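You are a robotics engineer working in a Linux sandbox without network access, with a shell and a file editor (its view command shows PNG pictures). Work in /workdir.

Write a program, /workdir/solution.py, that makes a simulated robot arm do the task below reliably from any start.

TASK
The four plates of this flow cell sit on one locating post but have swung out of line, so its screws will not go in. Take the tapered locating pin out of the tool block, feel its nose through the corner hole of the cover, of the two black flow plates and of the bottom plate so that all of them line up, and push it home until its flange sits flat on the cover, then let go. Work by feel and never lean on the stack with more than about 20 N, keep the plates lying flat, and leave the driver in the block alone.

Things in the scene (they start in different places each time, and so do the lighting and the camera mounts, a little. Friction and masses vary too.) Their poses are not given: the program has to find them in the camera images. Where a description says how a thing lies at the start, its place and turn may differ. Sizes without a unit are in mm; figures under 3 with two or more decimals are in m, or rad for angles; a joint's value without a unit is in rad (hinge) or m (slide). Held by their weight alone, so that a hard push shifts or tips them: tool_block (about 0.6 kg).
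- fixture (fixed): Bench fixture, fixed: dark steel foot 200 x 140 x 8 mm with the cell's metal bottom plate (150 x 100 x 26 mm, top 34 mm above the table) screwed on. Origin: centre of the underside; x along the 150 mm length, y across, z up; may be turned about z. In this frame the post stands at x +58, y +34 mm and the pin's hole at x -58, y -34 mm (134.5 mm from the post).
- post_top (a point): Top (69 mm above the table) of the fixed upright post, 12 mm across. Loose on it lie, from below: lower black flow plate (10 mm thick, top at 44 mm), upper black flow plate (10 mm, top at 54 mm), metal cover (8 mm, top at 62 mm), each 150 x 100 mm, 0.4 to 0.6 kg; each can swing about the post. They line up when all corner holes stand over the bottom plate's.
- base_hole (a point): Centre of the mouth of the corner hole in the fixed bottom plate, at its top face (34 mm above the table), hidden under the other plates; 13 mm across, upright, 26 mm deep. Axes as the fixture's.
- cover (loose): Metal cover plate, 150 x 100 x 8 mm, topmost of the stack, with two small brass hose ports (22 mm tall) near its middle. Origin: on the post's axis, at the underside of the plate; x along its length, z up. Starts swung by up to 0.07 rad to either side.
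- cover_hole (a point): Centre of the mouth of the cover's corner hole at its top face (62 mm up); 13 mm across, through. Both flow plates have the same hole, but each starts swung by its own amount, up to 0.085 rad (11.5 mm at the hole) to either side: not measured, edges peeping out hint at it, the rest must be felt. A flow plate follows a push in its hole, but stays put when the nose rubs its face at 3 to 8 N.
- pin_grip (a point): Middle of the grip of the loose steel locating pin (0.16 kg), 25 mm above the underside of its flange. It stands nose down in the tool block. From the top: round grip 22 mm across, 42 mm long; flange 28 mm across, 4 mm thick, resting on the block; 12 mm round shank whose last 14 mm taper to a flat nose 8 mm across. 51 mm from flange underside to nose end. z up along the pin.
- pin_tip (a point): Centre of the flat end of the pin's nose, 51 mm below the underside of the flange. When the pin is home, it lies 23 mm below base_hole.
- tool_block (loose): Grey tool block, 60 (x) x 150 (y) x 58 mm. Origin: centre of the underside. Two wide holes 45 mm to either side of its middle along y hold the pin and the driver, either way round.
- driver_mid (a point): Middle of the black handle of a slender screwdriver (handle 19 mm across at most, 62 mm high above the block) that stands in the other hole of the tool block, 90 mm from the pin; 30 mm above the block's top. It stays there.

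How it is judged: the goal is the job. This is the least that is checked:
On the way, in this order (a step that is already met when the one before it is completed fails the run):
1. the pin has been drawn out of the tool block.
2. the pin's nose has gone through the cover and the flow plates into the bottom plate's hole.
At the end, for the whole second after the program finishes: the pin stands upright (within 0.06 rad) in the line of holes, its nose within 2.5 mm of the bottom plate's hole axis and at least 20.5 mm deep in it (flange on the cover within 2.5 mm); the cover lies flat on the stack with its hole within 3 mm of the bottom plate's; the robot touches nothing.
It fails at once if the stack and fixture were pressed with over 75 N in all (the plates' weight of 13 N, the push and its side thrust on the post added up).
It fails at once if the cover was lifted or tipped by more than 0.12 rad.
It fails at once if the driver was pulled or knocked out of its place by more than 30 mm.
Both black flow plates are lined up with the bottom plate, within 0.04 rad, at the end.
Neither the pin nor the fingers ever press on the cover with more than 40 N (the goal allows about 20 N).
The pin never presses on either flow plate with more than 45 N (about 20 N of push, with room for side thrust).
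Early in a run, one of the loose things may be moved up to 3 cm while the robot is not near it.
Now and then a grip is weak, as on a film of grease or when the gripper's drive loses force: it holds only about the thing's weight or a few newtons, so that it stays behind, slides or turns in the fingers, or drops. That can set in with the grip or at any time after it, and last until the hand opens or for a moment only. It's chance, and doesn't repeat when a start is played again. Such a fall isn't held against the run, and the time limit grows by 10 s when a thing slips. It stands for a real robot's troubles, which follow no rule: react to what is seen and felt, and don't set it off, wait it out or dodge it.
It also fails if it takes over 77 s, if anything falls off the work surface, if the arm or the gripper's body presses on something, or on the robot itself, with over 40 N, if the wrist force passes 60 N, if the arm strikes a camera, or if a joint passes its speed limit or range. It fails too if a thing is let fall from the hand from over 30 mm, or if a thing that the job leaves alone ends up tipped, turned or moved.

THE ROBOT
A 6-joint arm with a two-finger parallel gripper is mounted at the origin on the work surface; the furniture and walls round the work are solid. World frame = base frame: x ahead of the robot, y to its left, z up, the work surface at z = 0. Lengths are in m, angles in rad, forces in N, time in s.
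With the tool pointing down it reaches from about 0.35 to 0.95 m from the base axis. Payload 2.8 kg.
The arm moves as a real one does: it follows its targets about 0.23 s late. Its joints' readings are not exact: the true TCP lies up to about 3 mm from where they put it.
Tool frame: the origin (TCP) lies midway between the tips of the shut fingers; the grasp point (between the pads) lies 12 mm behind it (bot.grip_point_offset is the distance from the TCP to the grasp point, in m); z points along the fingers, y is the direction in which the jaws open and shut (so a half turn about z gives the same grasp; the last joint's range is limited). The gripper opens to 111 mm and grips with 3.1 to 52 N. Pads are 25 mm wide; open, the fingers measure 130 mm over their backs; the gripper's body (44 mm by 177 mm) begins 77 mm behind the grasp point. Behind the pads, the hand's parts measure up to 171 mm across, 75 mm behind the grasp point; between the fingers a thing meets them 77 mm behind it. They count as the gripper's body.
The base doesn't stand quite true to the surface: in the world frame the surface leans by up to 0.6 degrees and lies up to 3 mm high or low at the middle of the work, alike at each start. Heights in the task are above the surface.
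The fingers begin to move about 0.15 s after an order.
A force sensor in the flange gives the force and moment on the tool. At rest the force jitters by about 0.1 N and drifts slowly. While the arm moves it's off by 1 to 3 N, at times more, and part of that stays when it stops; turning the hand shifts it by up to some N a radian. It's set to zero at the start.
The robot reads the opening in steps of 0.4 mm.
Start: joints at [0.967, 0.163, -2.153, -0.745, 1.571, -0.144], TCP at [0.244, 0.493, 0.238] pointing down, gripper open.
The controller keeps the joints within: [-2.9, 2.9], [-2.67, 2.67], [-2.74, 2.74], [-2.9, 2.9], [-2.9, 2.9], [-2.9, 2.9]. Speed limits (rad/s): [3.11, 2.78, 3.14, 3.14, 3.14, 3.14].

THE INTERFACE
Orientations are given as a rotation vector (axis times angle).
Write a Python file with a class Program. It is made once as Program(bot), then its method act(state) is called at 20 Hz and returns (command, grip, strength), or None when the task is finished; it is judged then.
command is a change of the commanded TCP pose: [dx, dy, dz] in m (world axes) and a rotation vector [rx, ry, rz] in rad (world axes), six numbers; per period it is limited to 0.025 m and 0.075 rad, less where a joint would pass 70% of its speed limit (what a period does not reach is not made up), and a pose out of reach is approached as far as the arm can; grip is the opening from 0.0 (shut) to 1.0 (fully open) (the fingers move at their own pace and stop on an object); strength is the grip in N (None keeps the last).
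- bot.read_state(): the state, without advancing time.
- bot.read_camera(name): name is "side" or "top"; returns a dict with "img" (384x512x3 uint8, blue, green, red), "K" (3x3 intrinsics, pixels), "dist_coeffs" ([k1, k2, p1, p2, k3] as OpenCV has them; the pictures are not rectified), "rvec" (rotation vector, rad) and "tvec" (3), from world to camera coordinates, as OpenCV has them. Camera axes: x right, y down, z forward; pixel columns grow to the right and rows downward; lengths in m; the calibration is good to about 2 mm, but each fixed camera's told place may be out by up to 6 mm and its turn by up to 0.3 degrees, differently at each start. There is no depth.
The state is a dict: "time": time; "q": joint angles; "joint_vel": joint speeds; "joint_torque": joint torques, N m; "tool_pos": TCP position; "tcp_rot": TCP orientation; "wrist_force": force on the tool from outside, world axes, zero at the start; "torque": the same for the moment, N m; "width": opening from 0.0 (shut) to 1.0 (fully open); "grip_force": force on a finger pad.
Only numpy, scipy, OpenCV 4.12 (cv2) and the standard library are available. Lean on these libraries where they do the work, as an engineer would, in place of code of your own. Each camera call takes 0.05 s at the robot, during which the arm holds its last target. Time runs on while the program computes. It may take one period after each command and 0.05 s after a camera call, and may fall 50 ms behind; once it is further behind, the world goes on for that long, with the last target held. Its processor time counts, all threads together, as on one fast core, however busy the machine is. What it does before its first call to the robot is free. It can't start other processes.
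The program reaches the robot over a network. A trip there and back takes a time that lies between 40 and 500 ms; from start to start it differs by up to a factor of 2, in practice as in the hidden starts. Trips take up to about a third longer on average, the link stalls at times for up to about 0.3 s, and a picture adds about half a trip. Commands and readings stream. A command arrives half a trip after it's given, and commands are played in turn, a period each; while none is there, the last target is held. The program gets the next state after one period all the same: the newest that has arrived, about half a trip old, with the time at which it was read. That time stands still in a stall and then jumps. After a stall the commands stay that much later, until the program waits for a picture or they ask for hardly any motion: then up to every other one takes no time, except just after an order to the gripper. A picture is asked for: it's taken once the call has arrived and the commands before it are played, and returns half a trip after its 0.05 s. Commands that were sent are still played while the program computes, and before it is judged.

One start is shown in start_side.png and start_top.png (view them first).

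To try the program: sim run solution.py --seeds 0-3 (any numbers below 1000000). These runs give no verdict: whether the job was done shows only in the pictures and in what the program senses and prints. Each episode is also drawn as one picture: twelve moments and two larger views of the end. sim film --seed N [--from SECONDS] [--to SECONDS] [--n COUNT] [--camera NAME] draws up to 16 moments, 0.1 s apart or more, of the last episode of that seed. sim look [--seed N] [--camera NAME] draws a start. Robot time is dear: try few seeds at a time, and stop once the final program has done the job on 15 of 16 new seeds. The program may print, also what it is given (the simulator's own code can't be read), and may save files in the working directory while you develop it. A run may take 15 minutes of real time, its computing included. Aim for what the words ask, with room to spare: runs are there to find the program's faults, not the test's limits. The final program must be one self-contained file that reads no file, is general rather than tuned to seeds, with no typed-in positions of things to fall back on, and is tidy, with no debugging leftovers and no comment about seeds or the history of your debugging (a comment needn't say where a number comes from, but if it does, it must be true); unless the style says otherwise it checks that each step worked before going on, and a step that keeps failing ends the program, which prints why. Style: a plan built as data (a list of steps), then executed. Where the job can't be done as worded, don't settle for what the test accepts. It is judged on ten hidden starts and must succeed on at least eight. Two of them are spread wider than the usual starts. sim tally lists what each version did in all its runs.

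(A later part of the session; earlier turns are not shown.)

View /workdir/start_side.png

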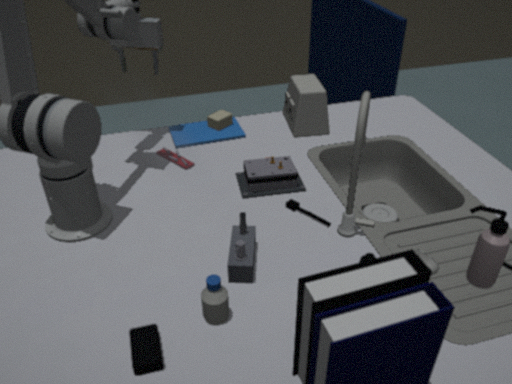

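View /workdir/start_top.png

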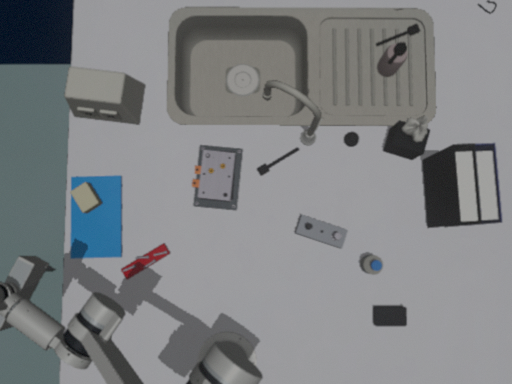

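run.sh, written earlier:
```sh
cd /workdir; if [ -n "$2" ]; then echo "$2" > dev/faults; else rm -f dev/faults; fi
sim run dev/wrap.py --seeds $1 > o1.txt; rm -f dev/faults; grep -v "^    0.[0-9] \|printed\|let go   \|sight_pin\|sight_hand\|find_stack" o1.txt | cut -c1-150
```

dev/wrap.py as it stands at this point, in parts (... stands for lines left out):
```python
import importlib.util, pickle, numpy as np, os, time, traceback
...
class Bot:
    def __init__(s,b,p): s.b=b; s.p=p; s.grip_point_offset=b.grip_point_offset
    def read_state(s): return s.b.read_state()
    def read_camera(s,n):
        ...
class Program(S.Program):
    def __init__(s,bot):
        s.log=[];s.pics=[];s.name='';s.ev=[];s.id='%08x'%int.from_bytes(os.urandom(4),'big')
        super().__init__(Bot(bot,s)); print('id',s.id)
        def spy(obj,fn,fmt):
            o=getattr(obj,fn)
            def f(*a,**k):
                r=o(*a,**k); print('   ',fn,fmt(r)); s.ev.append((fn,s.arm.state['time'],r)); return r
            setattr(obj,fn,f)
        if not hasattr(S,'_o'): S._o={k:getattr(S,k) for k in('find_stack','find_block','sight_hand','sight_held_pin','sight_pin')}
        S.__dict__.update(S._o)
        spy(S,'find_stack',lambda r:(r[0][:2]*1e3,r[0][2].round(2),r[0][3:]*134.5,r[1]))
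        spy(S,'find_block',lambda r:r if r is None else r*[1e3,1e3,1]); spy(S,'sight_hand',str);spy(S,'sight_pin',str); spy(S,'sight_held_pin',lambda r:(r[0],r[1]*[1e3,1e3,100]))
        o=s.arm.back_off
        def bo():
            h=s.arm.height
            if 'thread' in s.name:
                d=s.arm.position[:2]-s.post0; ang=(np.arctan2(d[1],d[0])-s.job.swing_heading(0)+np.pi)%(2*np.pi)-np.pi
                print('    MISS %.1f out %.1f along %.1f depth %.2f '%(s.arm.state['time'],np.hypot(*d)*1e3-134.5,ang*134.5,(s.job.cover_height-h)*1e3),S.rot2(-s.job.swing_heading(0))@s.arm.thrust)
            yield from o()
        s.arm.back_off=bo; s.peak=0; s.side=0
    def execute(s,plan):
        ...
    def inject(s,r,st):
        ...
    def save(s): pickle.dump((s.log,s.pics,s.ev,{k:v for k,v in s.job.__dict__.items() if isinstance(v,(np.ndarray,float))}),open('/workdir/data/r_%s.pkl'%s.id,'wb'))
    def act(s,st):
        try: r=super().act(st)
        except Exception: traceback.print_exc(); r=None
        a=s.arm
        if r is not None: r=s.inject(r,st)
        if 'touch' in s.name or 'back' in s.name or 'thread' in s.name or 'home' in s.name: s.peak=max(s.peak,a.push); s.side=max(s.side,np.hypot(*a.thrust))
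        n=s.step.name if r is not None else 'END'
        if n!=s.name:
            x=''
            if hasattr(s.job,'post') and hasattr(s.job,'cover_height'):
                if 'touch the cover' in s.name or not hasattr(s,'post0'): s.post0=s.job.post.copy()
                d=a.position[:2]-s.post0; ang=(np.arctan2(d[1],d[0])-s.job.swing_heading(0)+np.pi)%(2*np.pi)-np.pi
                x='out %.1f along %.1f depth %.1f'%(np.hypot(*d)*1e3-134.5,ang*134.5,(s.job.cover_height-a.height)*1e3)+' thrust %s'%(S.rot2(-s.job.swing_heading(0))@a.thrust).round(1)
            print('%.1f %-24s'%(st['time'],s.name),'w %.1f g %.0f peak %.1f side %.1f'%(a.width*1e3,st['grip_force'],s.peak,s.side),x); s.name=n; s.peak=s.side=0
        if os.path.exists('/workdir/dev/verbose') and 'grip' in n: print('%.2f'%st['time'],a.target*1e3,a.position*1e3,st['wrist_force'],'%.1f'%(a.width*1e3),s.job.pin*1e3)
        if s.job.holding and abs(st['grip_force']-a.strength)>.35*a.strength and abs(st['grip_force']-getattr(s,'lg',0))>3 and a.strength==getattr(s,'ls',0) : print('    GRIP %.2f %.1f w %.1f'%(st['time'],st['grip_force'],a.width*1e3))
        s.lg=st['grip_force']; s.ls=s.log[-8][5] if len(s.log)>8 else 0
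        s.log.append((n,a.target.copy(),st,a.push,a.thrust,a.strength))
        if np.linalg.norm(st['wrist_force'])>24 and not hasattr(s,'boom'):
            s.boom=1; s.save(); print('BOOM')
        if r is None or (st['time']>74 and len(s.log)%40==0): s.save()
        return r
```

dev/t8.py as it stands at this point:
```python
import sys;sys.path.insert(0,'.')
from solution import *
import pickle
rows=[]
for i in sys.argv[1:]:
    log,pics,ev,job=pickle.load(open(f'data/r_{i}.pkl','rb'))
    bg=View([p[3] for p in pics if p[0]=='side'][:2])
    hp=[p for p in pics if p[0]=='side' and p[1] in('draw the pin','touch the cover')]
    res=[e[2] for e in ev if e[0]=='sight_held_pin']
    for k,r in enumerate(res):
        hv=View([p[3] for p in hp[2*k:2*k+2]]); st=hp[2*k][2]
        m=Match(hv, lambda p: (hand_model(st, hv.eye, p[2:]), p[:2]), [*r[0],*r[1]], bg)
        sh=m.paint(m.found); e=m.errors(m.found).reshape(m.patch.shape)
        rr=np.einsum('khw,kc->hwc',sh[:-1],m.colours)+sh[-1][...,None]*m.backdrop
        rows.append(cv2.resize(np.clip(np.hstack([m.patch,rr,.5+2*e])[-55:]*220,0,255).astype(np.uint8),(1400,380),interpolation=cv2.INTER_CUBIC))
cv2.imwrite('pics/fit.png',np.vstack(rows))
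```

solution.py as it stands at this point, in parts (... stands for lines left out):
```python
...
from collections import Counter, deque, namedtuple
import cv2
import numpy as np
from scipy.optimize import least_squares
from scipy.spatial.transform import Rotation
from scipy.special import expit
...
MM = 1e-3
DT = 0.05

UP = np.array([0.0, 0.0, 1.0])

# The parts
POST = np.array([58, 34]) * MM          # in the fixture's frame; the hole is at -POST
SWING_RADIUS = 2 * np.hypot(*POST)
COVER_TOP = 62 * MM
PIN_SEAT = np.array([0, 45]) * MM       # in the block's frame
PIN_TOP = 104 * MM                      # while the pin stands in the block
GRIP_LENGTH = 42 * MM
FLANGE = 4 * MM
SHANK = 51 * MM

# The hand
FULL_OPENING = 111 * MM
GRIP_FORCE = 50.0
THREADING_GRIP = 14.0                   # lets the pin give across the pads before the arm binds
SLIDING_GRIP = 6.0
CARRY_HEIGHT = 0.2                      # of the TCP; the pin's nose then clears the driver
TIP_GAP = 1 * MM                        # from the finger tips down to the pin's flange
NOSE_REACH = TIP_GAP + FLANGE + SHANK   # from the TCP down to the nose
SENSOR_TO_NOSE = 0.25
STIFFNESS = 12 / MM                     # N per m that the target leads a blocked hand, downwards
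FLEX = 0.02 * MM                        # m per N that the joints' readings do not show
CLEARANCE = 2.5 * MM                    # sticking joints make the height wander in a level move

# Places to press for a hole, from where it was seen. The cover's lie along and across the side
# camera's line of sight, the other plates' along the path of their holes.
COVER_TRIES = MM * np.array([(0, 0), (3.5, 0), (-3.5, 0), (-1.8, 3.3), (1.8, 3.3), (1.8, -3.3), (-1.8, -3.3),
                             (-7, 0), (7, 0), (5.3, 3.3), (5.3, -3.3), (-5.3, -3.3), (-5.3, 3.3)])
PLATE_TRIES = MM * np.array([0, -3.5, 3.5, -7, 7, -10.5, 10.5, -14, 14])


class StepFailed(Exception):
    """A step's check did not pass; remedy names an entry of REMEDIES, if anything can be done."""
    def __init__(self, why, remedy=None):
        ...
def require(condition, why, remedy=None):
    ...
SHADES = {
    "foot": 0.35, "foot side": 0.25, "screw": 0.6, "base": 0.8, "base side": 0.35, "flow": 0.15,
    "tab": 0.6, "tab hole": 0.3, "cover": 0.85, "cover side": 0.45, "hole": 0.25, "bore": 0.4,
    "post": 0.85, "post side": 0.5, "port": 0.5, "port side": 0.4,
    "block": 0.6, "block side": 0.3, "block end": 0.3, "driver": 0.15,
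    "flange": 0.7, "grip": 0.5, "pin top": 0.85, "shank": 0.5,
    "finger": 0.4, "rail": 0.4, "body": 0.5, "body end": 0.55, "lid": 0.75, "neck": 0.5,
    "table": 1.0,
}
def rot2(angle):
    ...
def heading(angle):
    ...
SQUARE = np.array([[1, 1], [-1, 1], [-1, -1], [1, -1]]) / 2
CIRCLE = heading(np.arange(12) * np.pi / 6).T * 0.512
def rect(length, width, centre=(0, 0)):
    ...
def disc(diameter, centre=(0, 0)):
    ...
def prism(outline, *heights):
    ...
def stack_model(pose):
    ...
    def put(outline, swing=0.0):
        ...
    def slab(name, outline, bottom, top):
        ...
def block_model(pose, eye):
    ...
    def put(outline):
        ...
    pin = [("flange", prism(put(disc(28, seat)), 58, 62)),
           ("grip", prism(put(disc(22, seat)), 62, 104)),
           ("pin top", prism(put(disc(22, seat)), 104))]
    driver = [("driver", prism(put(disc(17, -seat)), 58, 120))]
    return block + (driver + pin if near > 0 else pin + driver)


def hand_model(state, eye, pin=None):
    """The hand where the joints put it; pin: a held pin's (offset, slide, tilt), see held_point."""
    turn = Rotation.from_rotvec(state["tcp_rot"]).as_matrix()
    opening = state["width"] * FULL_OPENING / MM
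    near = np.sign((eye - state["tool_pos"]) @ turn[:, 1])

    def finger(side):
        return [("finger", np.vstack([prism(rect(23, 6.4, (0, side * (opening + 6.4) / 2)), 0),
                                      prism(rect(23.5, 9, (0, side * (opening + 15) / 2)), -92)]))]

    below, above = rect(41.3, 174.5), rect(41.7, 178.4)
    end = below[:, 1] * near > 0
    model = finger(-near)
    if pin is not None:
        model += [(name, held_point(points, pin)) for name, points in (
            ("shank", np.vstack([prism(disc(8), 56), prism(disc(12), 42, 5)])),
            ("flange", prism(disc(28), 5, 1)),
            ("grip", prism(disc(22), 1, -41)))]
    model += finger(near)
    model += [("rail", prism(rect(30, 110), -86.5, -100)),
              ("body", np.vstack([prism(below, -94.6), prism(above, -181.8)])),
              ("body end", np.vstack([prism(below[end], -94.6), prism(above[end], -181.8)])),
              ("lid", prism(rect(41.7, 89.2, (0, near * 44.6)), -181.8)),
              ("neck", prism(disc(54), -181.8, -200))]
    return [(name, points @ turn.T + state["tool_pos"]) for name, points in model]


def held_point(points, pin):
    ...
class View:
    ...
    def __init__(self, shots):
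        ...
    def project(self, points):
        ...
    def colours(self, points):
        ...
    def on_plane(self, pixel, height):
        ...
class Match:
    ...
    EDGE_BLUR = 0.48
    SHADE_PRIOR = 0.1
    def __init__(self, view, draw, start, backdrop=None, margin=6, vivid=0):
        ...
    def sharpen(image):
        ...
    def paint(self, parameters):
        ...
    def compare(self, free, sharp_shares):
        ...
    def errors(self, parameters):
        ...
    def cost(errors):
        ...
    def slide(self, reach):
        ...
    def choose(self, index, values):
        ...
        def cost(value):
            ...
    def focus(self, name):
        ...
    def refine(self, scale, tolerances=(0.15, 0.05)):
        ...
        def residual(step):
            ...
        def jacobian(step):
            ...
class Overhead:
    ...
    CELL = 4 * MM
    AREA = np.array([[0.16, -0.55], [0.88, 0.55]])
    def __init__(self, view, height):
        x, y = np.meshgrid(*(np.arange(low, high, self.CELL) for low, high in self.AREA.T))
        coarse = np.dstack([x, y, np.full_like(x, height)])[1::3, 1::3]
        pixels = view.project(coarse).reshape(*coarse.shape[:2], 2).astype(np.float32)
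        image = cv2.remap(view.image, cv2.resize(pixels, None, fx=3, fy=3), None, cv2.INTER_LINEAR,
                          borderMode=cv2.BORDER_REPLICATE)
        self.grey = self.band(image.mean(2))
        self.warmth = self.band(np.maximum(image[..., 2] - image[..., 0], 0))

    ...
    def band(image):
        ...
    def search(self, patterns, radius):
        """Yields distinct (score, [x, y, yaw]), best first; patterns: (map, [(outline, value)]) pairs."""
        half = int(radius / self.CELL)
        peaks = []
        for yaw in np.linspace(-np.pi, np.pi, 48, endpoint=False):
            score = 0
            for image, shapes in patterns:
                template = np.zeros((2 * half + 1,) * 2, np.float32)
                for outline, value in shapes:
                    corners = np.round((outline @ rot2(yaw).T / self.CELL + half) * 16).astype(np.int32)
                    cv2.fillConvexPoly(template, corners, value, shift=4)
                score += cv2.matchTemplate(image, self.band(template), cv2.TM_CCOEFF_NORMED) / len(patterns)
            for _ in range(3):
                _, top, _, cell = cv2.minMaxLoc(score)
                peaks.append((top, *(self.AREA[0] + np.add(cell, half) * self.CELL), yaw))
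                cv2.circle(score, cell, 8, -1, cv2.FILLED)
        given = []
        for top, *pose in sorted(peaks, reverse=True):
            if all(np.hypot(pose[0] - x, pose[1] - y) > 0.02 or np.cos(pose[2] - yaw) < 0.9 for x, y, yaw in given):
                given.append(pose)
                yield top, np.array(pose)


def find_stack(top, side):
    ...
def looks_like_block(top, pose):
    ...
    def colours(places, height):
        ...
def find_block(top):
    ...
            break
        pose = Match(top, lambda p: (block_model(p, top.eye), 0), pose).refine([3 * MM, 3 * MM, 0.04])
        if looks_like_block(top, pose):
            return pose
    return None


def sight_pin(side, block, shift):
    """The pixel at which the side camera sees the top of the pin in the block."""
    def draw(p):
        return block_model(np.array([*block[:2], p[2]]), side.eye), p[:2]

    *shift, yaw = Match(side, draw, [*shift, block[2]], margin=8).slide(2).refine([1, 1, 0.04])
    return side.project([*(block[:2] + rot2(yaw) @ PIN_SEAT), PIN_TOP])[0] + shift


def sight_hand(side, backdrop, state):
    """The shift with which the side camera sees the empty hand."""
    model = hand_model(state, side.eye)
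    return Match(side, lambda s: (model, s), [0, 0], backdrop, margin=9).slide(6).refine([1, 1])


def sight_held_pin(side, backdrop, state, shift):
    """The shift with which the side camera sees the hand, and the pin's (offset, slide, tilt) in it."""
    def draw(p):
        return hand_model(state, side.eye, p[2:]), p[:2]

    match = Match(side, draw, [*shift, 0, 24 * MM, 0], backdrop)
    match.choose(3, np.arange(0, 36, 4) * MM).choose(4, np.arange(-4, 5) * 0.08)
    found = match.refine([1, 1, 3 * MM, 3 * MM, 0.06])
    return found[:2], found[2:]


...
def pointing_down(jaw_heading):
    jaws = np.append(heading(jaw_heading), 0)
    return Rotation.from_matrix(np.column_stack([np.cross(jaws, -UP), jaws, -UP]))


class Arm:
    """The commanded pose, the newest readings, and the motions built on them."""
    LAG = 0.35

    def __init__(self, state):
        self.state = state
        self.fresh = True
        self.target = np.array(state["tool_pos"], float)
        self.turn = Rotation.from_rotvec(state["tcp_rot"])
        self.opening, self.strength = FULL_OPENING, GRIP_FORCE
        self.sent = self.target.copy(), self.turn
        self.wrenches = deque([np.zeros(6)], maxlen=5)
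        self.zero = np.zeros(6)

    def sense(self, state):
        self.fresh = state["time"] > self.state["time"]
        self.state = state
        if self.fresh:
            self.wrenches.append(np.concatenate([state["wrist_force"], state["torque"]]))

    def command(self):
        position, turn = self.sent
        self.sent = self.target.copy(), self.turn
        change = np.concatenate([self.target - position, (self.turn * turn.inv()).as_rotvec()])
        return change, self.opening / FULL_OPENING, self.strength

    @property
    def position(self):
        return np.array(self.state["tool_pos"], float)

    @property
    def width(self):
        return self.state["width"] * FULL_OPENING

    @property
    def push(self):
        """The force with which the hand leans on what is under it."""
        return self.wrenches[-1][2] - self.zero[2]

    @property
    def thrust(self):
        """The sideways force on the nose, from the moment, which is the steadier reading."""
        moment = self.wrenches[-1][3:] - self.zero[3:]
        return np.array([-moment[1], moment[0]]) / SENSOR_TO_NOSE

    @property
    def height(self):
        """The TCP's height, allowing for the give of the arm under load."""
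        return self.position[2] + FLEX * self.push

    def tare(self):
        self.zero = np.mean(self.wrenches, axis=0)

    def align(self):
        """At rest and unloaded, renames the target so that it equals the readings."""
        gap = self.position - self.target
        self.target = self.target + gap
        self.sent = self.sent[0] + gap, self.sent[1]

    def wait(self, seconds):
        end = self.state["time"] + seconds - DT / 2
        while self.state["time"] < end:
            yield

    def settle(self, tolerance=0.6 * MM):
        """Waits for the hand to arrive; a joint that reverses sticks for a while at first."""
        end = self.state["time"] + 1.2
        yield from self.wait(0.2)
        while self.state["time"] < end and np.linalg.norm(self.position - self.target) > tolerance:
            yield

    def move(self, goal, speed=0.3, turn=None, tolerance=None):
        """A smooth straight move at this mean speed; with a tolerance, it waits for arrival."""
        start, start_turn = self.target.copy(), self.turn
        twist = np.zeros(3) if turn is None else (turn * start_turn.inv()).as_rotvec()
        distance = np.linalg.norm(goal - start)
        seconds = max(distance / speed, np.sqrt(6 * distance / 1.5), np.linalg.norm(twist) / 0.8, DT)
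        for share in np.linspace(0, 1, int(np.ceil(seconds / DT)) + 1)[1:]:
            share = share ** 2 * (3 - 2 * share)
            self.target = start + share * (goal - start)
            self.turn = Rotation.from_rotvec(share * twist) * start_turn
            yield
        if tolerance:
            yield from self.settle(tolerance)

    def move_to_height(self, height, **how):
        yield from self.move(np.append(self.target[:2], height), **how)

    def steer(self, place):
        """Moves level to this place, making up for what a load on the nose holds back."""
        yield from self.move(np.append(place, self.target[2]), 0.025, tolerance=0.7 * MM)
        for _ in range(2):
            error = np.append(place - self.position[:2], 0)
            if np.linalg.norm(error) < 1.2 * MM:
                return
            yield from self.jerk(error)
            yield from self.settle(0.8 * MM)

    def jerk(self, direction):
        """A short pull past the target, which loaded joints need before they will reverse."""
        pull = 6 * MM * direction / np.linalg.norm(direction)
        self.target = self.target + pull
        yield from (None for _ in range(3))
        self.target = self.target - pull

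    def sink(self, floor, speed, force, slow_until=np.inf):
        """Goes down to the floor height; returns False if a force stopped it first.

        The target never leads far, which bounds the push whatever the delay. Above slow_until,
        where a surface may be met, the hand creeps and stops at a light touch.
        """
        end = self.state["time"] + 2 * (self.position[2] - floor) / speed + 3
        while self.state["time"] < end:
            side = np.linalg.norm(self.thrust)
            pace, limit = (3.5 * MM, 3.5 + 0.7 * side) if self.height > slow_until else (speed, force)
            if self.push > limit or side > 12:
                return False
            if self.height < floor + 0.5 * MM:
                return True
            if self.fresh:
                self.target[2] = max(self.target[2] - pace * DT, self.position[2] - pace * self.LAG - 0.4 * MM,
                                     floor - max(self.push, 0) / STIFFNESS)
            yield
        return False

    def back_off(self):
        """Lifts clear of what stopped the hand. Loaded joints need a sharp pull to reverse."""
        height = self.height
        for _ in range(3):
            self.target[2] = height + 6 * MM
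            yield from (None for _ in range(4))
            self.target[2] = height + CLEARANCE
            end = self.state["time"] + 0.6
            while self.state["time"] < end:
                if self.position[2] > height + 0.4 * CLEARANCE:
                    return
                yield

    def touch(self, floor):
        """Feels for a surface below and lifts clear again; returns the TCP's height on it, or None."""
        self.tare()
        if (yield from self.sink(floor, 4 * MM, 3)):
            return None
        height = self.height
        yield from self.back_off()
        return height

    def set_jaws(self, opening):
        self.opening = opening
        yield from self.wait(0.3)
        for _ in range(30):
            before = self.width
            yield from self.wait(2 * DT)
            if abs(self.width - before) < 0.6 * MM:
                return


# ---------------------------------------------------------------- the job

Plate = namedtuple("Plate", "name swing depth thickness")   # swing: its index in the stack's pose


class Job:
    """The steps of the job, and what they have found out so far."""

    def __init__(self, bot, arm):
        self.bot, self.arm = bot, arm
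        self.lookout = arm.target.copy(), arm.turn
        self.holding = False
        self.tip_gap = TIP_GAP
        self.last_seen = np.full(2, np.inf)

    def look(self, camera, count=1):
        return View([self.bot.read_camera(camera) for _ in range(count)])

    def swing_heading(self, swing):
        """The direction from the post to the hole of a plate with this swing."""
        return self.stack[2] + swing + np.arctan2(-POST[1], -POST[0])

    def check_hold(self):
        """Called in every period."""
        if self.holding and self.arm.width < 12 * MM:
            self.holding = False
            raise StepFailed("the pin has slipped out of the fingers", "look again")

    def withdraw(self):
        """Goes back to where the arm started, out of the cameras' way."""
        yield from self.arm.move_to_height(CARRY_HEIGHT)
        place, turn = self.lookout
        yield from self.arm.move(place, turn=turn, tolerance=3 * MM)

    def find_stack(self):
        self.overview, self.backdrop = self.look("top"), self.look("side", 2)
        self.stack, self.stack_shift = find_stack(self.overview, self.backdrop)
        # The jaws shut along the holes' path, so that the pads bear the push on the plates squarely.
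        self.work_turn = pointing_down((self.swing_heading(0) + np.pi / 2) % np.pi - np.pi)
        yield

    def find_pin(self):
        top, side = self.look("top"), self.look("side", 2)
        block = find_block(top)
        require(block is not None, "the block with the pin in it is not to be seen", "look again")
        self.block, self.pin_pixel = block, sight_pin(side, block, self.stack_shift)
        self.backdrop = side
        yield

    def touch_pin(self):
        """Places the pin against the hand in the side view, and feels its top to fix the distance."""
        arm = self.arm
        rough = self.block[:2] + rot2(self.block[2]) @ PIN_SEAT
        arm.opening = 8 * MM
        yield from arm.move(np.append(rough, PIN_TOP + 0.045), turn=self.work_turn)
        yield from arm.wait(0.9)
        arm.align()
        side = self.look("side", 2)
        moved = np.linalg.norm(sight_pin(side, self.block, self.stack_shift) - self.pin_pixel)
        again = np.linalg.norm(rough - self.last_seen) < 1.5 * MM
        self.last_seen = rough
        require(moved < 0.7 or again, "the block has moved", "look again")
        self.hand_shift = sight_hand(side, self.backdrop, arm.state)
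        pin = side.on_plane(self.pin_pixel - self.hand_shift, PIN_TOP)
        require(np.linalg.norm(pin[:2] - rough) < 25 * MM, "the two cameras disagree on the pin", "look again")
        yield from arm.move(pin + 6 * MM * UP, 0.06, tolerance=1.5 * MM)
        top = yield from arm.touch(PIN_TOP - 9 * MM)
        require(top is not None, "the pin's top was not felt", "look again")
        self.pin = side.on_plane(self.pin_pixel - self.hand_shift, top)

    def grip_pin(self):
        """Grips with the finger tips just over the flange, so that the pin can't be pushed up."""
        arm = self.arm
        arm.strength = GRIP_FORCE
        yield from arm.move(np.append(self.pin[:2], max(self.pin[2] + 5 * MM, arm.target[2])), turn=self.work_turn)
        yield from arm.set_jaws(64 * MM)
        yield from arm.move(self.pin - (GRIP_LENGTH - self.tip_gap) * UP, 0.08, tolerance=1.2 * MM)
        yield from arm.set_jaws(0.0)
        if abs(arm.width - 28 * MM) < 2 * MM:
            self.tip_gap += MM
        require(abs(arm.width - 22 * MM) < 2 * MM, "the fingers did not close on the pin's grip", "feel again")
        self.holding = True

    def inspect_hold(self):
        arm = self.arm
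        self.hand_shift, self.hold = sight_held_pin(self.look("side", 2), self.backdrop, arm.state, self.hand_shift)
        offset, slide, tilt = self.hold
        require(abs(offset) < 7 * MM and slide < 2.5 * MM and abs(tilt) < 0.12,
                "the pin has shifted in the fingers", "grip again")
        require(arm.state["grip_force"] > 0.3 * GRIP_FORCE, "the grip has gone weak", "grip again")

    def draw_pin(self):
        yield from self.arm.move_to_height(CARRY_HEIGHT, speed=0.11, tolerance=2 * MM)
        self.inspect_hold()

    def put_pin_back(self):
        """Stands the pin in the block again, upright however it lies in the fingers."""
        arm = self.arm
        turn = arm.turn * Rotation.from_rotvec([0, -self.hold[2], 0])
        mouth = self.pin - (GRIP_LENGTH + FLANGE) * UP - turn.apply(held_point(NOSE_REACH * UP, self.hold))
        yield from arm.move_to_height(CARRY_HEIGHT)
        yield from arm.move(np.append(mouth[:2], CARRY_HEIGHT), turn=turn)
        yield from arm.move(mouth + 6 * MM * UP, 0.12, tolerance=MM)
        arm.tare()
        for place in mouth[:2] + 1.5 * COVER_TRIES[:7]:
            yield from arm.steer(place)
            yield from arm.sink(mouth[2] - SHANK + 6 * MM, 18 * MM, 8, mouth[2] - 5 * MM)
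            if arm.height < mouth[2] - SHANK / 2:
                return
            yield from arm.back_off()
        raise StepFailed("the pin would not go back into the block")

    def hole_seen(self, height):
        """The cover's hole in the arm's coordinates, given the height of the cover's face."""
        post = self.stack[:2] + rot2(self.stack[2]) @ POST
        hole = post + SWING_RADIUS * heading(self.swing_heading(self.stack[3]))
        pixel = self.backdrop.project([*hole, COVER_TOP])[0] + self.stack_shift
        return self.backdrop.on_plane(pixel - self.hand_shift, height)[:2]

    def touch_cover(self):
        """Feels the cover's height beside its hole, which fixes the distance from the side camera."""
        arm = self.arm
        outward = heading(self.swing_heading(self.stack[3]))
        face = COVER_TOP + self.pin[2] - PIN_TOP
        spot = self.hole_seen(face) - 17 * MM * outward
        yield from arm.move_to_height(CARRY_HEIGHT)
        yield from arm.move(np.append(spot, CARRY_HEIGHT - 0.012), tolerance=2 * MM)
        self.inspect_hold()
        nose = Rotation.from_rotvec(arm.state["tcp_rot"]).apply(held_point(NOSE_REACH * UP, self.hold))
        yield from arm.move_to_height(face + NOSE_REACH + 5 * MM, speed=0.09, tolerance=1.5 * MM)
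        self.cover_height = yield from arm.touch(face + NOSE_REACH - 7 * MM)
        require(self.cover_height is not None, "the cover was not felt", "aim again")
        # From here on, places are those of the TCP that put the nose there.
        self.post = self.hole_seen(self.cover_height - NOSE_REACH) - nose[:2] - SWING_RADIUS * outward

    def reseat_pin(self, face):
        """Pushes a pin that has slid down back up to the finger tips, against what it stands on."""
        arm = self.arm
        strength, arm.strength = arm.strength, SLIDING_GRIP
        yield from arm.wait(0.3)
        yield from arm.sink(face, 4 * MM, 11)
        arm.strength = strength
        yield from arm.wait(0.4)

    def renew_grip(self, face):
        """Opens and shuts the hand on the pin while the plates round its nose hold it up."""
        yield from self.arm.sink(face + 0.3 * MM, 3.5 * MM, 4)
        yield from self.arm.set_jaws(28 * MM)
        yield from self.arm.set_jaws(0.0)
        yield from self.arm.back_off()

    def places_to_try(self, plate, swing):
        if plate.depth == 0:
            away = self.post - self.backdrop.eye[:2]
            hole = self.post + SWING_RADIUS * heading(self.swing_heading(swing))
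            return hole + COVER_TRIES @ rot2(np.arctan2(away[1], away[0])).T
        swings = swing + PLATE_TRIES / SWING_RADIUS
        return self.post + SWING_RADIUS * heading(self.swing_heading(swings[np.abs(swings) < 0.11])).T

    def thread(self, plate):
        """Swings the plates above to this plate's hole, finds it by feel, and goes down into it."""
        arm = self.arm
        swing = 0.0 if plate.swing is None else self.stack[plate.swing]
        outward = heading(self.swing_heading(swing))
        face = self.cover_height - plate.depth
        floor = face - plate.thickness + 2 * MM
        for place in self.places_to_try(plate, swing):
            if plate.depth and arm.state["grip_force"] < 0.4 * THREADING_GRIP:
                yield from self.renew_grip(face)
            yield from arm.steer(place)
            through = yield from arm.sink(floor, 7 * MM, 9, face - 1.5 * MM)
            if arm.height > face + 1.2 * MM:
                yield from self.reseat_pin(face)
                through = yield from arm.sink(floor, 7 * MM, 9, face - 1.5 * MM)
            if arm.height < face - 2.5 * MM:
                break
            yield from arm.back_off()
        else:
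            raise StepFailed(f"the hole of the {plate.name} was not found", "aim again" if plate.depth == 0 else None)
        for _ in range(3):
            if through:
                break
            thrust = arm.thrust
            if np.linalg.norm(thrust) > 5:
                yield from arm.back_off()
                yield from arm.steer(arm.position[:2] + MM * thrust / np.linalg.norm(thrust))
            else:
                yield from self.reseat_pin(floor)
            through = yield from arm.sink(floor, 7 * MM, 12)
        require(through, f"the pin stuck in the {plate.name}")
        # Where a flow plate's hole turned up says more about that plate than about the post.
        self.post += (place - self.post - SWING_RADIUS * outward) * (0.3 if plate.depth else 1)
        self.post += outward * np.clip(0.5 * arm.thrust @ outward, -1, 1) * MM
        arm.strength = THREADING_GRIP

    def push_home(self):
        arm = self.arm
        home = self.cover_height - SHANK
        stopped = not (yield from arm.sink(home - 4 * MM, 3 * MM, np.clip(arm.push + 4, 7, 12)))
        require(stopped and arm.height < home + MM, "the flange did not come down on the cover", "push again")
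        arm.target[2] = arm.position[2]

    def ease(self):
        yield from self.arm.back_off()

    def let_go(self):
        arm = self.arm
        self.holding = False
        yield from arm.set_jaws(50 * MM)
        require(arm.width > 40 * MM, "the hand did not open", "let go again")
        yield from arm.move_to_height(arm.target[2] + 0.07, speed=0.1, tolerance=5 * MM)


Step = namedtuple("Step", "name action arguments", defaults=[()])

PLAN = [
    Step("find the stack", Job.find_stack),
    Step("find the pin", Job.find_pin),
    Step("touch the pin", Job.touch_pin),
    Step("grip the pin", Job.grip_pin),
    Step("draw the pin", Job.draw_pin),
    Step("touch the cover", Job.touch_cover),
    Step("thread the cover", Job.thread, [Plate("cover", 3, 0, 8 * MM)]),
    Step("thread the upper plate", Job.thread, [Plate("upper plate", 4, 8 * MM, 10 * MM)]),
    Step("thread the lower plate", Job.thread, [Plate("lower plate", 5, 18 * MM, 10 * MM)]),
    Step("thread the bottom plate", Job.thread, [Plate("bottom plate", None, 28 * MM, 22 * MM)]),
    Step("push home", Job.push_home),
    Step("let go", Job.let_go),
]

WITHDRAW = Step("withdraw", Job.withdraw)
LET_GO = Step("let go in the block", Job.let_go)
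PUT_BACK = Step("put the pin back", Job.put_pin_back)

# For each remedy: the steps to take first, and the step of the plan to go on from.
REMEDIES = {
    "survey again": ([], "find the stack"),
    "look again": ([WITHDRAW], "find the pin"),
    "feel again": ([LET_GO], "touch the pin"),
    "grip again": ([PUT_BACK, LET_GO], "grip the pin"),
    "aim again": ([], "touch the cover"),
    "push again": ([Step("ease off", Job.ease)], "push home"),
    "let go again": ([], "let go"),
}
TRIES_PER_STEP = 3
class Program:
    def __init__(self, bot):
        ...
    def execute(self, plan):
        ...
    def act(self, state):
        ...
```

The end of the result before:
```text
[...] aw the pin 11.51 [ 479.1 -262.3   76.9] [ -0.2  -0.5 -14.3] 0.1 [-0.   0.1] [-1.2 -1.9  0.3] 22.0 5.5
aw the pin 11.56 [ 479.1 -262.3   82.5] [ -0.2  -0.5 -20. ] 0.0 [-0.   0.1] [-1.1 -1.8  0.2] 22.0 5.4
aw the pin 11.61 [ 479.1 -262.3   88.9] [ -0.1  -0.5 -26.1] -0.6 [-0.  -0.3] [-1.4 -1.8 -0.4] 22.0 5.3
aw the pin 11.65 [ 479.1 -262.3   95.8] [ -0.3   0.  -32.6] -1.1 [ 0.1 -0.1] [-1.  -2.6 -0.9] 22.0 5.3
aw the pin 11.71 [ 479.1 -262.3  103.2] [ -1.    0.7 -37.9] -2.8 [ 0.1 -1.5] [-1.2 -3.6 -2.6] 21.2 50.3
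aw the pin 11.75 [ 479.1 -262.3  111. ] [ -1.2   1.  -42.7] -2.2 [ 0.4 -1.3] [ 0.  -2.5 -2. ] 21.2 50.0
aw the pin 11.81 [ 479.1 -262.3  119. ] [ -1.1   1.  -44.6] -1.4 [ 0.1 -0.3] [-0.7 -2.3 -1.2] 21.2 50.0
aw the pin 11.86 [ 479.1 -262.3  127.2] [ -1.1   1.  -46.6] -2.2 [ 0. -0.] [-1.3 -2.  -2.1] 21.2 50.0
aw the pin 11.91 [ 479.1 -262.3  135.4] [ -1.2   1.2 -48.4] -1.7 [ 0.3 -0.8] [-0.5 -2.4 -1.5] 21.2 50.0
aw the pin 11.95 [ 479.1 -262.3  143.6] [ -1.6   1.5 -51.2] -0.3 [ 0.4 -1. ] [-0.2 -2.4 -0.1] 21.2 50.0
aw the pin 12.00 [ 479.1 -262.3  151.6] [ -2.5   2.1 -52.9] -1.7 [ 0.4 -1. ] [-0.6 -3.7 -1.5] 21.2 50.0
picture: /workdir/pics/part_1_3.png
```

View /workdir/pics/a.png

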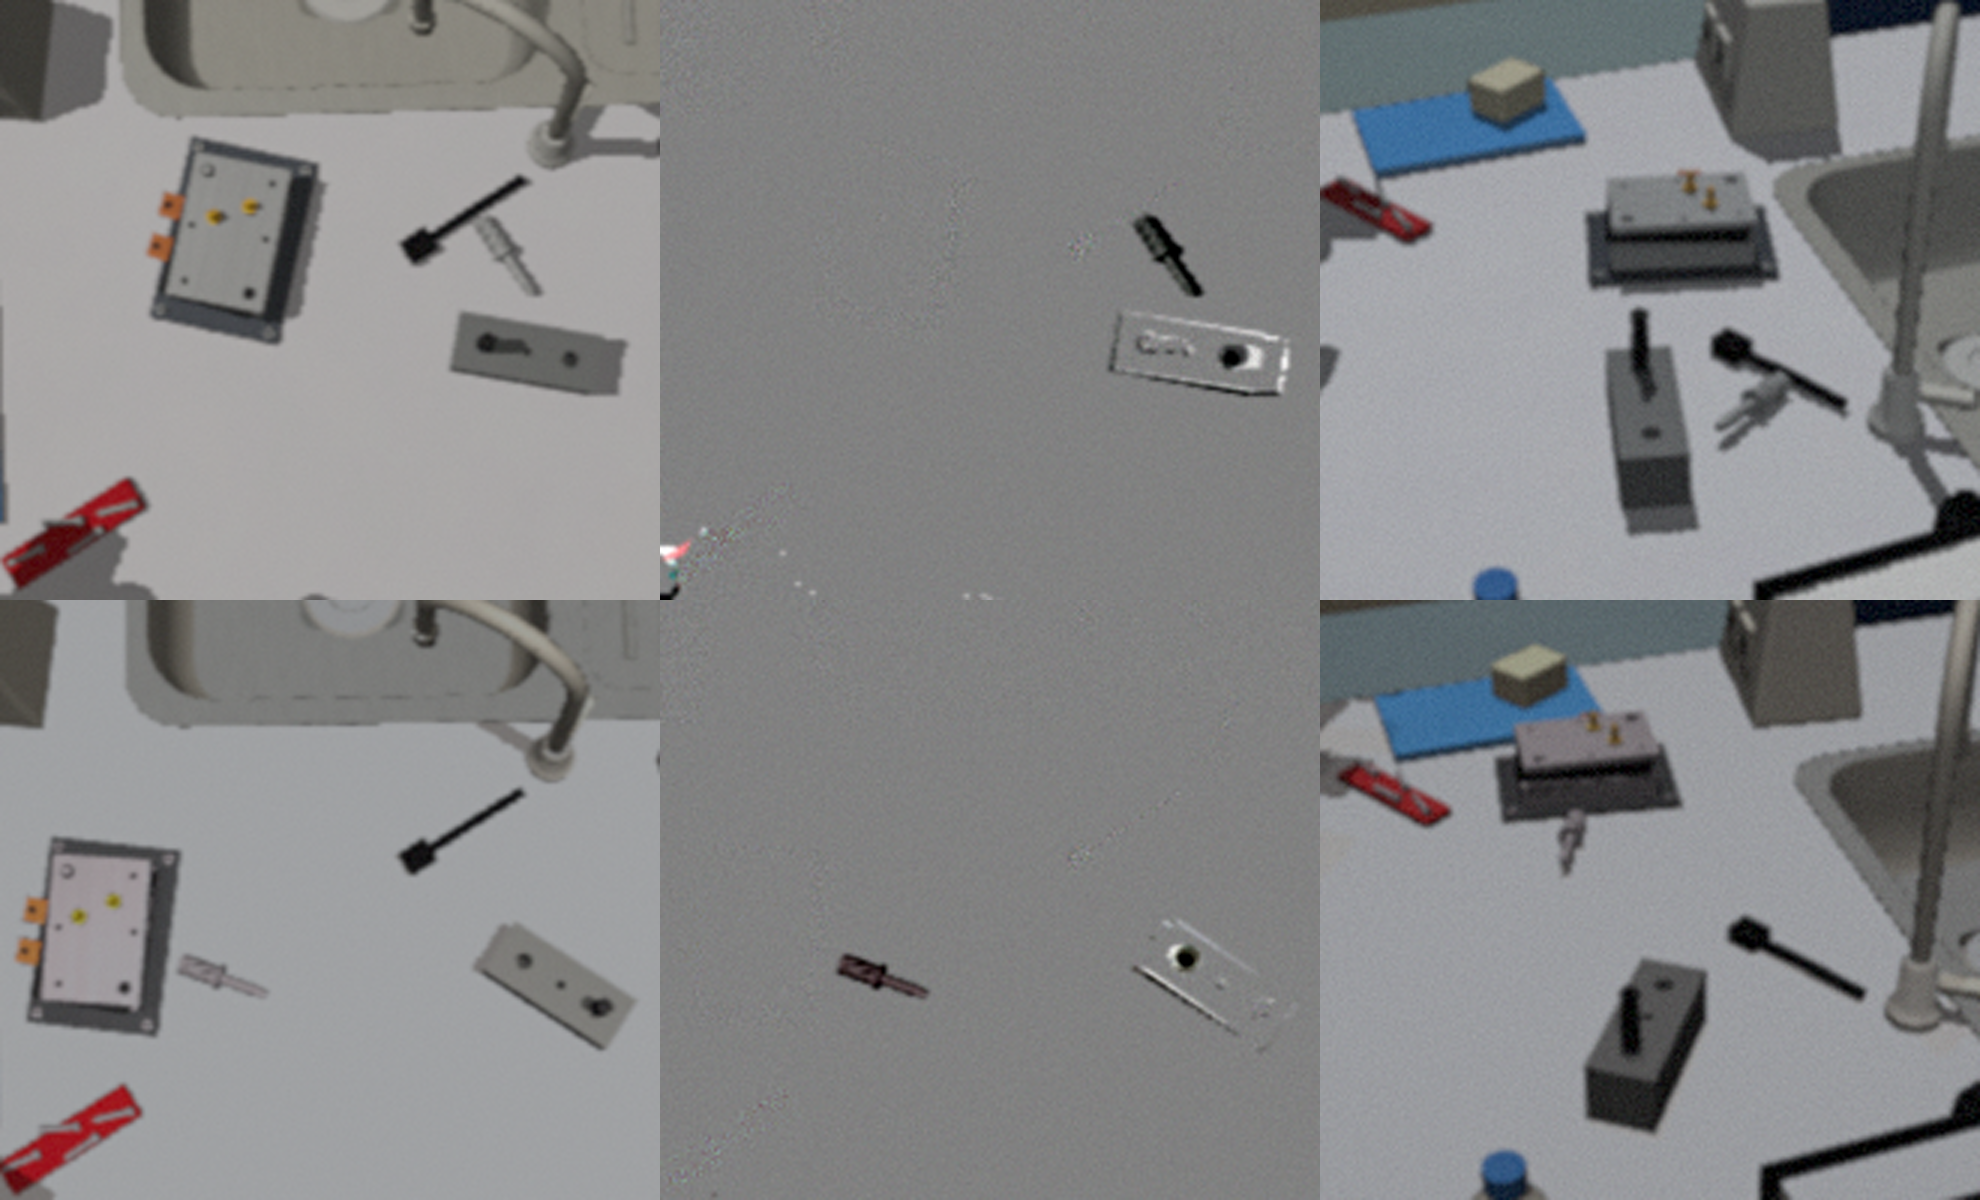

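```bash
cd /workdir; python3 - <<'E'
s=open('solution.py').read()
def between(a,b,new):
    global s
    i=s.index(a); j=s.index(b,i) if b else len(s); s=s[:i]+new+s[j:]
def rep(a,b):
    global s
    assert a in s,a; s=s.replace(a,b)
rep('''def hand_model(''','''def lying_pin_outlines():
    """A pin on its side, seen from above: the top end at the origin, the nose along +x."""
    return [("shank", rect(51, 11, (71.5, 0))), ("grip", rect(42, 22, (21, 0))), ("flange", rect(4, 28, (44, 0)))]


def hand_model(''')
rep('''        image = cv2.remap(view.image, cv2.resize(pixels, None, fx=3, fy=3), None, cv2.INTER_LINEAR,
                          borderMode=cv2.BORDER_REPLICATE)
        self.grey = self.band(image.mean(2))
        self.warmth = self.band(np.maximum(image[..., 2] - image[..., 0], 0))
''','''        self.image = cv2.remap(view.image, cv2.resize(pixels, None, fx=3, fy=3), None, cv2.INTER_LINEAR,
                               borderMode=cv2.BORDER_REPLICATE)
        self.grey = self.image.mean(2)
        self.warmth = np.maximum(self.image[..., 2] - self.image[..., 0], 0)
''')
rep("        peaks = []\n","        patterns = [(self.band(image), shapes) for image, shapes in patterns]\n        peaks = []\n")
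rep('''def sight_pin(''','''def find_fallen_pin(top, before, supports):
    """The (x, y, yaw) of a pin that lies where none was before, and the height of what it lies on.

    supports: (outline, height) of the raised faces that it may have come to rest on.
    """
    area = Overhead(top, 12 * MM)
    change = np.abs(area.image - Overhead(before, 12 * MM).image).max(2)
    middle = np.array([42 * MM, 0])
    score, pose = next(area.search(
        [(np.clip(change, 4, 16), [(outline - middle, 1) for _, outline in lying_pin_outlines()])], 0.075))
    require(score > 0.6, "the fallen pin is not to be seen")
    pixel = top.project([*pose[:2], 12 * MM])
    floor = next((height for outline, height in supports if cv2.pointPolygonTest(
        np.float32(outline), top.on_plane(pixel, height + 12 * MM)[:2], False) > 0), 0.0)
    end = top.on_plane(pixel, floor + 12 * MM)[:2] - rot2(pose[2]) @ middle

    def draw(p):
        return [(name, prism(outline @ rot2(p[2]).T + p[:2], floor / MM + 12))
                for name, outline in lying_pin_outlines()], 0

    return Match(top, draw, [*end, pose[2]], before).refine([3 * MM, 3 * MM, 0.05]), floor


def sight_pin(''')
between("def sight_held_pin","# ------",'''def sight_held_pin(side, backdrop, state, shift, slides, tilts):
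    """The shift with which the side camera sees the hand, and the pin's (offset, slide, tilt) in it."""
    def draw(p):
        return hand_model(state, side.eye, p[2:]), p[:2]

    match = Match(side, draw, [*shift, 0, 24 * MM, np.mean(tilts)], backdrop, margin=8)
    for index, values in sorted(((3, slides), (4, tilts)), key=lambda pair: -len(pair[1])):
        match.choose(index, values)
    found = match.refine([1, 1, 3 * MM, 3 * MM, 0.06])
    return found[:2], found[2:]


''')
rep("np.linalg.norm(twist) / 0.8","np.linalg.norm(twist) / 0.95")
rep('''    def move_to_height(''','''    def recoil(self):
        """Takes back at once any part of a descent that the hand has not made yet."""
        height = self.position[2] + 10 * MM
        while self.target[2] < height:
            self.target[2] = min(self.target[2] + 24 * MM, height)
            yield

    def move_to_height(''')
rep("self.arm.width < 12 * MM:\n            self.holding = False\n","self.arm.width < 19 * MM:\n            self.holding, self.dropped = False, True\n")
rep("        self.holding = False\n        self.tip_gap","        self.holding = self.dropped = False\n        self.tip_gap")
rep("        yield from self.arm.move_to_height(CARRY_HEIGHT)\n        place,","        yield from self.arm.recoil()\n        yield from self.arm.move_to_height(CARRY_HEIGHT)\n        place,")
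rep('''        self.overview, self.backdrop = self.look("top"), self.look("side", 2)
        self.stack, self.stack_shift = find_stack(self.overview, self.backdrop)
''','''        self.stack, self.stack_shift = find_stack(self.look("top"), self.look("side", 2))
''')
between("    def find_pin(self):","    def touch_pin",'''    def find_pin(self):
        top = self.look("top")
        block = find_block(top)
        require(block is not None, "no pin is to be seen in the block", "pick it up" if self.dropped else "look again")
        self.overview, self.backdrop = top, self.look("side", 2)
        self.block, self.pin_pixel = block, sight_pin(self.backdrop, block, self.stack_shift)
        self.dropped = False
        yield

''')
between("        require(abs(arm.width - 22","    def hole_seen",'''        require(abs(arm.width - 22 * MM) < 2 * MM, "the fingers did not close on the pin's grip", "feel again")
        yield from arm.move_to_height(arm.target[2] + 8 * MM, speed=0.025)
        require(arm.state["grip_force"] > 0.6 * GRIP_FORCE, "the grip is weak", "shut again")
        self.holding = True

    def sight_hold(self, slides, tilts):
        self.hand_shift, self.hold = sight_held_pin(
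            self.look("side", 2), self.backdrop, self.arm.state, self.hand_shift, slides, tilts)

    def inspect_hold(self):
        self.sight_hold(np.arange(0, 36, 4) * MM, np.linspace(-0.3, 0.3, 7))
        offset, slide, tilt = self.hold
        require(abs(offset) < 7 * MM and slide < 3.5 * MM and abs(tilt) < 0.12,
                "the pin has shifted in the fingers", "grip again")
        require(self.arm.state["grip_force"] > 0.3 * GRIP_FORCE, "the grip has gone weak", "grip again")

    def draw_pin(self):
        yield from self.arm.move_to_height(CARRY_HEIGHT, speed=0.11, tolerance=2 * MM)
        self.inspect_hold()

    def pick_up_pin(self):
        """Grips a fallen pin lightly at its top end and lifts it, so that it swings nose down."""
        arm = self.arm
        plates = rect(150, 100) @ rot2(self.stack[2]).T + self.stack[:2], COVER_TOP
        block = rect(60, 150) @ rot2(self.block[2]).T + self.block[:2], BLOCK_TOP
        (*end, yaw), floor = find_fallen_pin(self.look("top"), self.overview, [plates, block])
        spot = end + 10 * MM * heading(yaw)
        driver = disc(22) + self.block[:2] - rot2(self.block[2]) @ PIN_SEAT, DRIVER_TOP
        for size, bottom in (((29, 66), floor), ((50, 184), floor + 89 * MM)):
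            footprint = np.float32(rect(*size) @ rot2(yaw).T + spot)
            require(not any(height > bottom and cv2.intersectConvexConvex(footprint, np.float32(outline))[0] > 0
                            for outline, height in (plates, block, driver)),
                    "the fallen pin lies where the hand can't get at it")
        grasp = np.append(spot - self.last_seen, floor - PIN_TOP) + self.pin
        # The nose is to point along the tool's -x, as nearly as the last joint's range allows.
        middle = np.arctan2(grasp[1], grasp[0]) - np.pi / 2
        jaws = middle + np.clip((yaw + np.pi / 2 - middle + np.pi) % (2 * np.pi) - np.pi, -2.8, 2.8)
        above = np.append(grasp[:2], CARRY_HEIGHT)
        arm.opening = 42 * MM
        yield from arm.move((arm.target + above) / 2, turn=pointing_down((middle + jaws) / 2))
        yield from arm.move(above, turn=pointing_down(jaws))
        yield from arm.move(grasp + 32 * MM * UP, 0.15, tolerance=1.5 * MM)
        arm.tare()
        require((yield from arm.sink(grasp[2] + 8 * MM, 12 * MM, 4)), "the hand met something", "look again")
        require((yield from arm.touch(grasp[2] - 8 * MM)) is not None, "no surface was felt", "look again")
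        yield from arm.settle()
        arm.strength = SWINGING_GRIP
        yield from arm.set_jaws(0.0)
        require(abs(arm.width - 22 * MM) < 2 * MM, "the fingers did not close on the fallen pin", "look again")
        self.holding = True
        yield from arm.move_to_height(arm.target[2] + 0.1, speed=0.07)
        yield from arm.wait(0.4)
        arm.strength = GRIP_FORCE
        yield from arm.move_to_height(CARRY_HEIGHT + 0.02)
        yield from arm.move(np.append(self.pin[:2], arm.target[2]), turn=pointing_down(-np.pi / 2), tolerance=2 * MM)
        self.sight_hold(np.arange(12, 36, 4) * MM, np.linspace(-1.1, 0.1, 13))
        require(abs(self.hold[2]) < 0.8, "the fallen pin did not swing upright")

    def put_pin_back(self):
        """Stands the pin in the block again, upright however it lies in the fingers."""
        arm = self.arm
        turn = arm.turn * Rotation.from_rotvec([0, -self.hold[2], 0])
        mouth = self.pin - (GRIP_LENGTH + FLANGE) * UP - turn.apply(held_point(NOSE_REACH * UP, self.hold))
        yield from arm.move(np.append(mouth[:2], max(arm.target[2], CARRY_HEIGHT)), turn=turn)
        yield from arm.move(mouth + 6 * MM * UP, 0.12, tolerance=MM)
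        arm.tare()
        for place in mouth[:2] + 1.5 * HOLE_TRIES[:7]:
            yield from arm.steer(place)
            yield from arm.sink(mouth[2] - SHANK + 8 * MM, 20 * MM, 8, mouth[2] - 4 * MM)
            if arm.height < mouth[2] - SHANK / 2:
                self.dropped = False
                return
            yield from arm.back_off()
        raise StepFailed("the pin would not go back into the block")

''')
s=s.replace("COVER_TRIES","HOLE_TRIES")
rep("PIN_SEAT = np","BLOCK_TOP = 58 * MM\nDRIVER_TOP = 120 * MM\nPIN_SEAT = np")
rep("SLIDING_GRIP = 6.0","SWINGING_GRIP = 9.0\nSLIDING_GRIP = 6.0")
rep('''    "grip again": (''','''    "shut again": ([Step("open the hand", Job.open_hand)], "grip the pin"),
    "pick it up": ([Step("pick the pin up", Job.pick_up_pin), PUT_BACK, LET_GO], "grip the pin"),
    "grip again": (''')
between("    def let_go(self):","Step = ",'''    def open_hand(self):
        self.holding = False
        yield from self.arm.set_jaws(50 * MM)
        require(self.arm.width > 40 * MM, "the hand did not open")

    def let_go(self):
        yield from self.open_hand()
        yield from self.arm.move_to_height(self.arm.target[2] + 0.06, speed=0.12)


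''')
rep('    "let go again": ([], "let go"),\n',"")
rep('''        yield from arm.set_jaws(0.0)
        if abs(arm.width - 28''','''        yield from arm.set_jaws(0.0)
        if abs(arm.width - 28''')
rep("arm.move(np.append(self.pin[:2], max(self.pin[2] + 5 * MM, arm.target[2])), turn=self.work_turn)\n        yield from arm.set_jaws(64 * MM)","arm.move(np.append(self.pin[:2], arm.target[2] + 3 * MM), turn=self.work_turn)\n        yield from arm.set_jaws(64 * MM)")
open('solution.py','w').write(s)
s=open('dev/wrap.py').read()
rep("'sight_pin')","'sight_pin','find_fallen_pin')"); rep("spy(S,'sight_pin',str);","spy(S,'sight_pin',str);spy(S,'find_fallen_pin',str);")
rep("'back' in s.name or","'back' in s.name or 'pick' in s.name or")
open('dev/wrap.py','w').write(s)
E
OMP_NUM_THREADS=1 python3 - <<'E'
from solution import *
import pickle
for i in('c9bbf0e4','28d56849'):
    log,pics,ev,job=pickle.load(open(f'data/r_{i}.pkl','rb'))
    T=[View([p[3]]) for p in pics if p[0]=='top']
    o=Overhead.search
    def se(s,*a):
        g=o(s,*a); r=[next(g) for _ in range(4)]; print([(round(a,2),b.round(2)) for a,b in r]); yield r[0]
    Overhead.search=se
    p,f=find_fallen_pin(T[-1],T[1],[]); Overhead.search=o
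    print(p,(T[0].project([*p[:2],.012])[0]-(120,80))*3+1)
E
bash dev/run.sh 5 "[('touch the cover',0.9,'open',.2)]"
```

```text
[(1.0, array([ 0.38,  0.06, -2.36])), (1.0, array([ 0.38,  0.04, -1.7 ])), (1.0, array([0.38, 0.02, 1.44])), (1.0, array([ 0.37,  0.06, -1.31]))]
[ 0.40630508  0.09122097 -2.37632961] [233.23741856 441.50094403]
[(1.0, array([0.65, 0.06, 1.05])), (1.0, array([ 0.65,  0.06, -2.09])), (1.0, array([0.33, 0.05, 0.92])), (1.0, array([0.31, 0.08, 0.39]))]
[0.63297948 0.02489387 1.0765624 ] [288.57775705 228.82391628]
seed 5: stopped at 54.91 s: the arm or the gripper's body pressed on something with over 40 N (54.91 s, 0.57 s of it while the program computed)
  peaks (forces smoothed over 0.04 s; joint_speed as a share of its limit): {'wrist_N': 56.17, 'joint_speed': 0.69}
    id 554800a4
    FAULT ('touch the cover', 0.9, 'open', 0.2)
        find_block [ 461.7  -253.49   -0.62]
    1.1 find the pin             w 111.0 g 0 peak 0.0 side 0.0 
    8.1 touch the pin            w 8.0 g 0 peak 7.5 side 1.8 
    11.5 grip the pin             w 21.2 g 50 peak 0.0 side 0.0 
        sight_held_pin (array([-1.28, -0.52]), array([-0.25, -0.95,  0.24]))
    13.2 draw the pin             w 21.2 g 50 peak 0.0 side 0.0 
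        GRIP 14.36 25.8 w 21.2
        GRIP 14.41 0.0 w 23.9
    'touch the cover': the pin has slipped out of the fingers; will look again.
    14.7 touch the cover          w 17.6 g 0 peak 2.8 side 0.6 
        find_block None
    'find the pin': no pin is to be seen in the block; will pick it up.
        find_fallen_pin (array([ 0.36, -0.04, -2.17]), 0.0)
    16.8 withdraw                 w 0.4 g 0 peak 0.0 side 0.0 
    'pick the pin up': the hand met something; will look again.
    30.4 pick the pin up          w 41.9 g 0 peak 3.9 side 0.9 
        find_block None
    'find the pin': no pin is to be seen in the block; will pick it up.
        find_fallen_pin (array([ 0.32, -0.09,  0.67]), 0.0)
    33.7 withdraw                 w 41.9 g 0 peak 0.0 side 0.0 
    'pick the pin up': the hand met something; will look again.
    51.5 pick the pin up          w 41.9 g 0 peak 2.3 side 2.0 
seed 5 drawn, picture: /workdir/pics/film_42_5.png
1 run
```

```bash
cd /workdir; python3 - <<'E'
import pickle,numpy as np
np.set_printoptions(suppress=True,linewidth=200,precision=2)
log,pics,ev,job=pickle.load(open('data/r_554800a4.pkl','rb'))
for i,(n,t,st,*_) in enumerate(log):
    if st['time']>16 and i%14==0: print(n[:8],'%.1f'%st['time'],(t*1e3).round(),((st['tool_pos']-t)*1e3).round(1),st['q'],st['wrist_force'].round())
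E
```

View /workdir/pics/film_42_5.png

```text
Traceback (most recent call last):
  File "<stdin>", line 3, in <module>
FileNotFoundError: [Errno 2] No such file or directory: 'data/r_554800a4.pkl'
```

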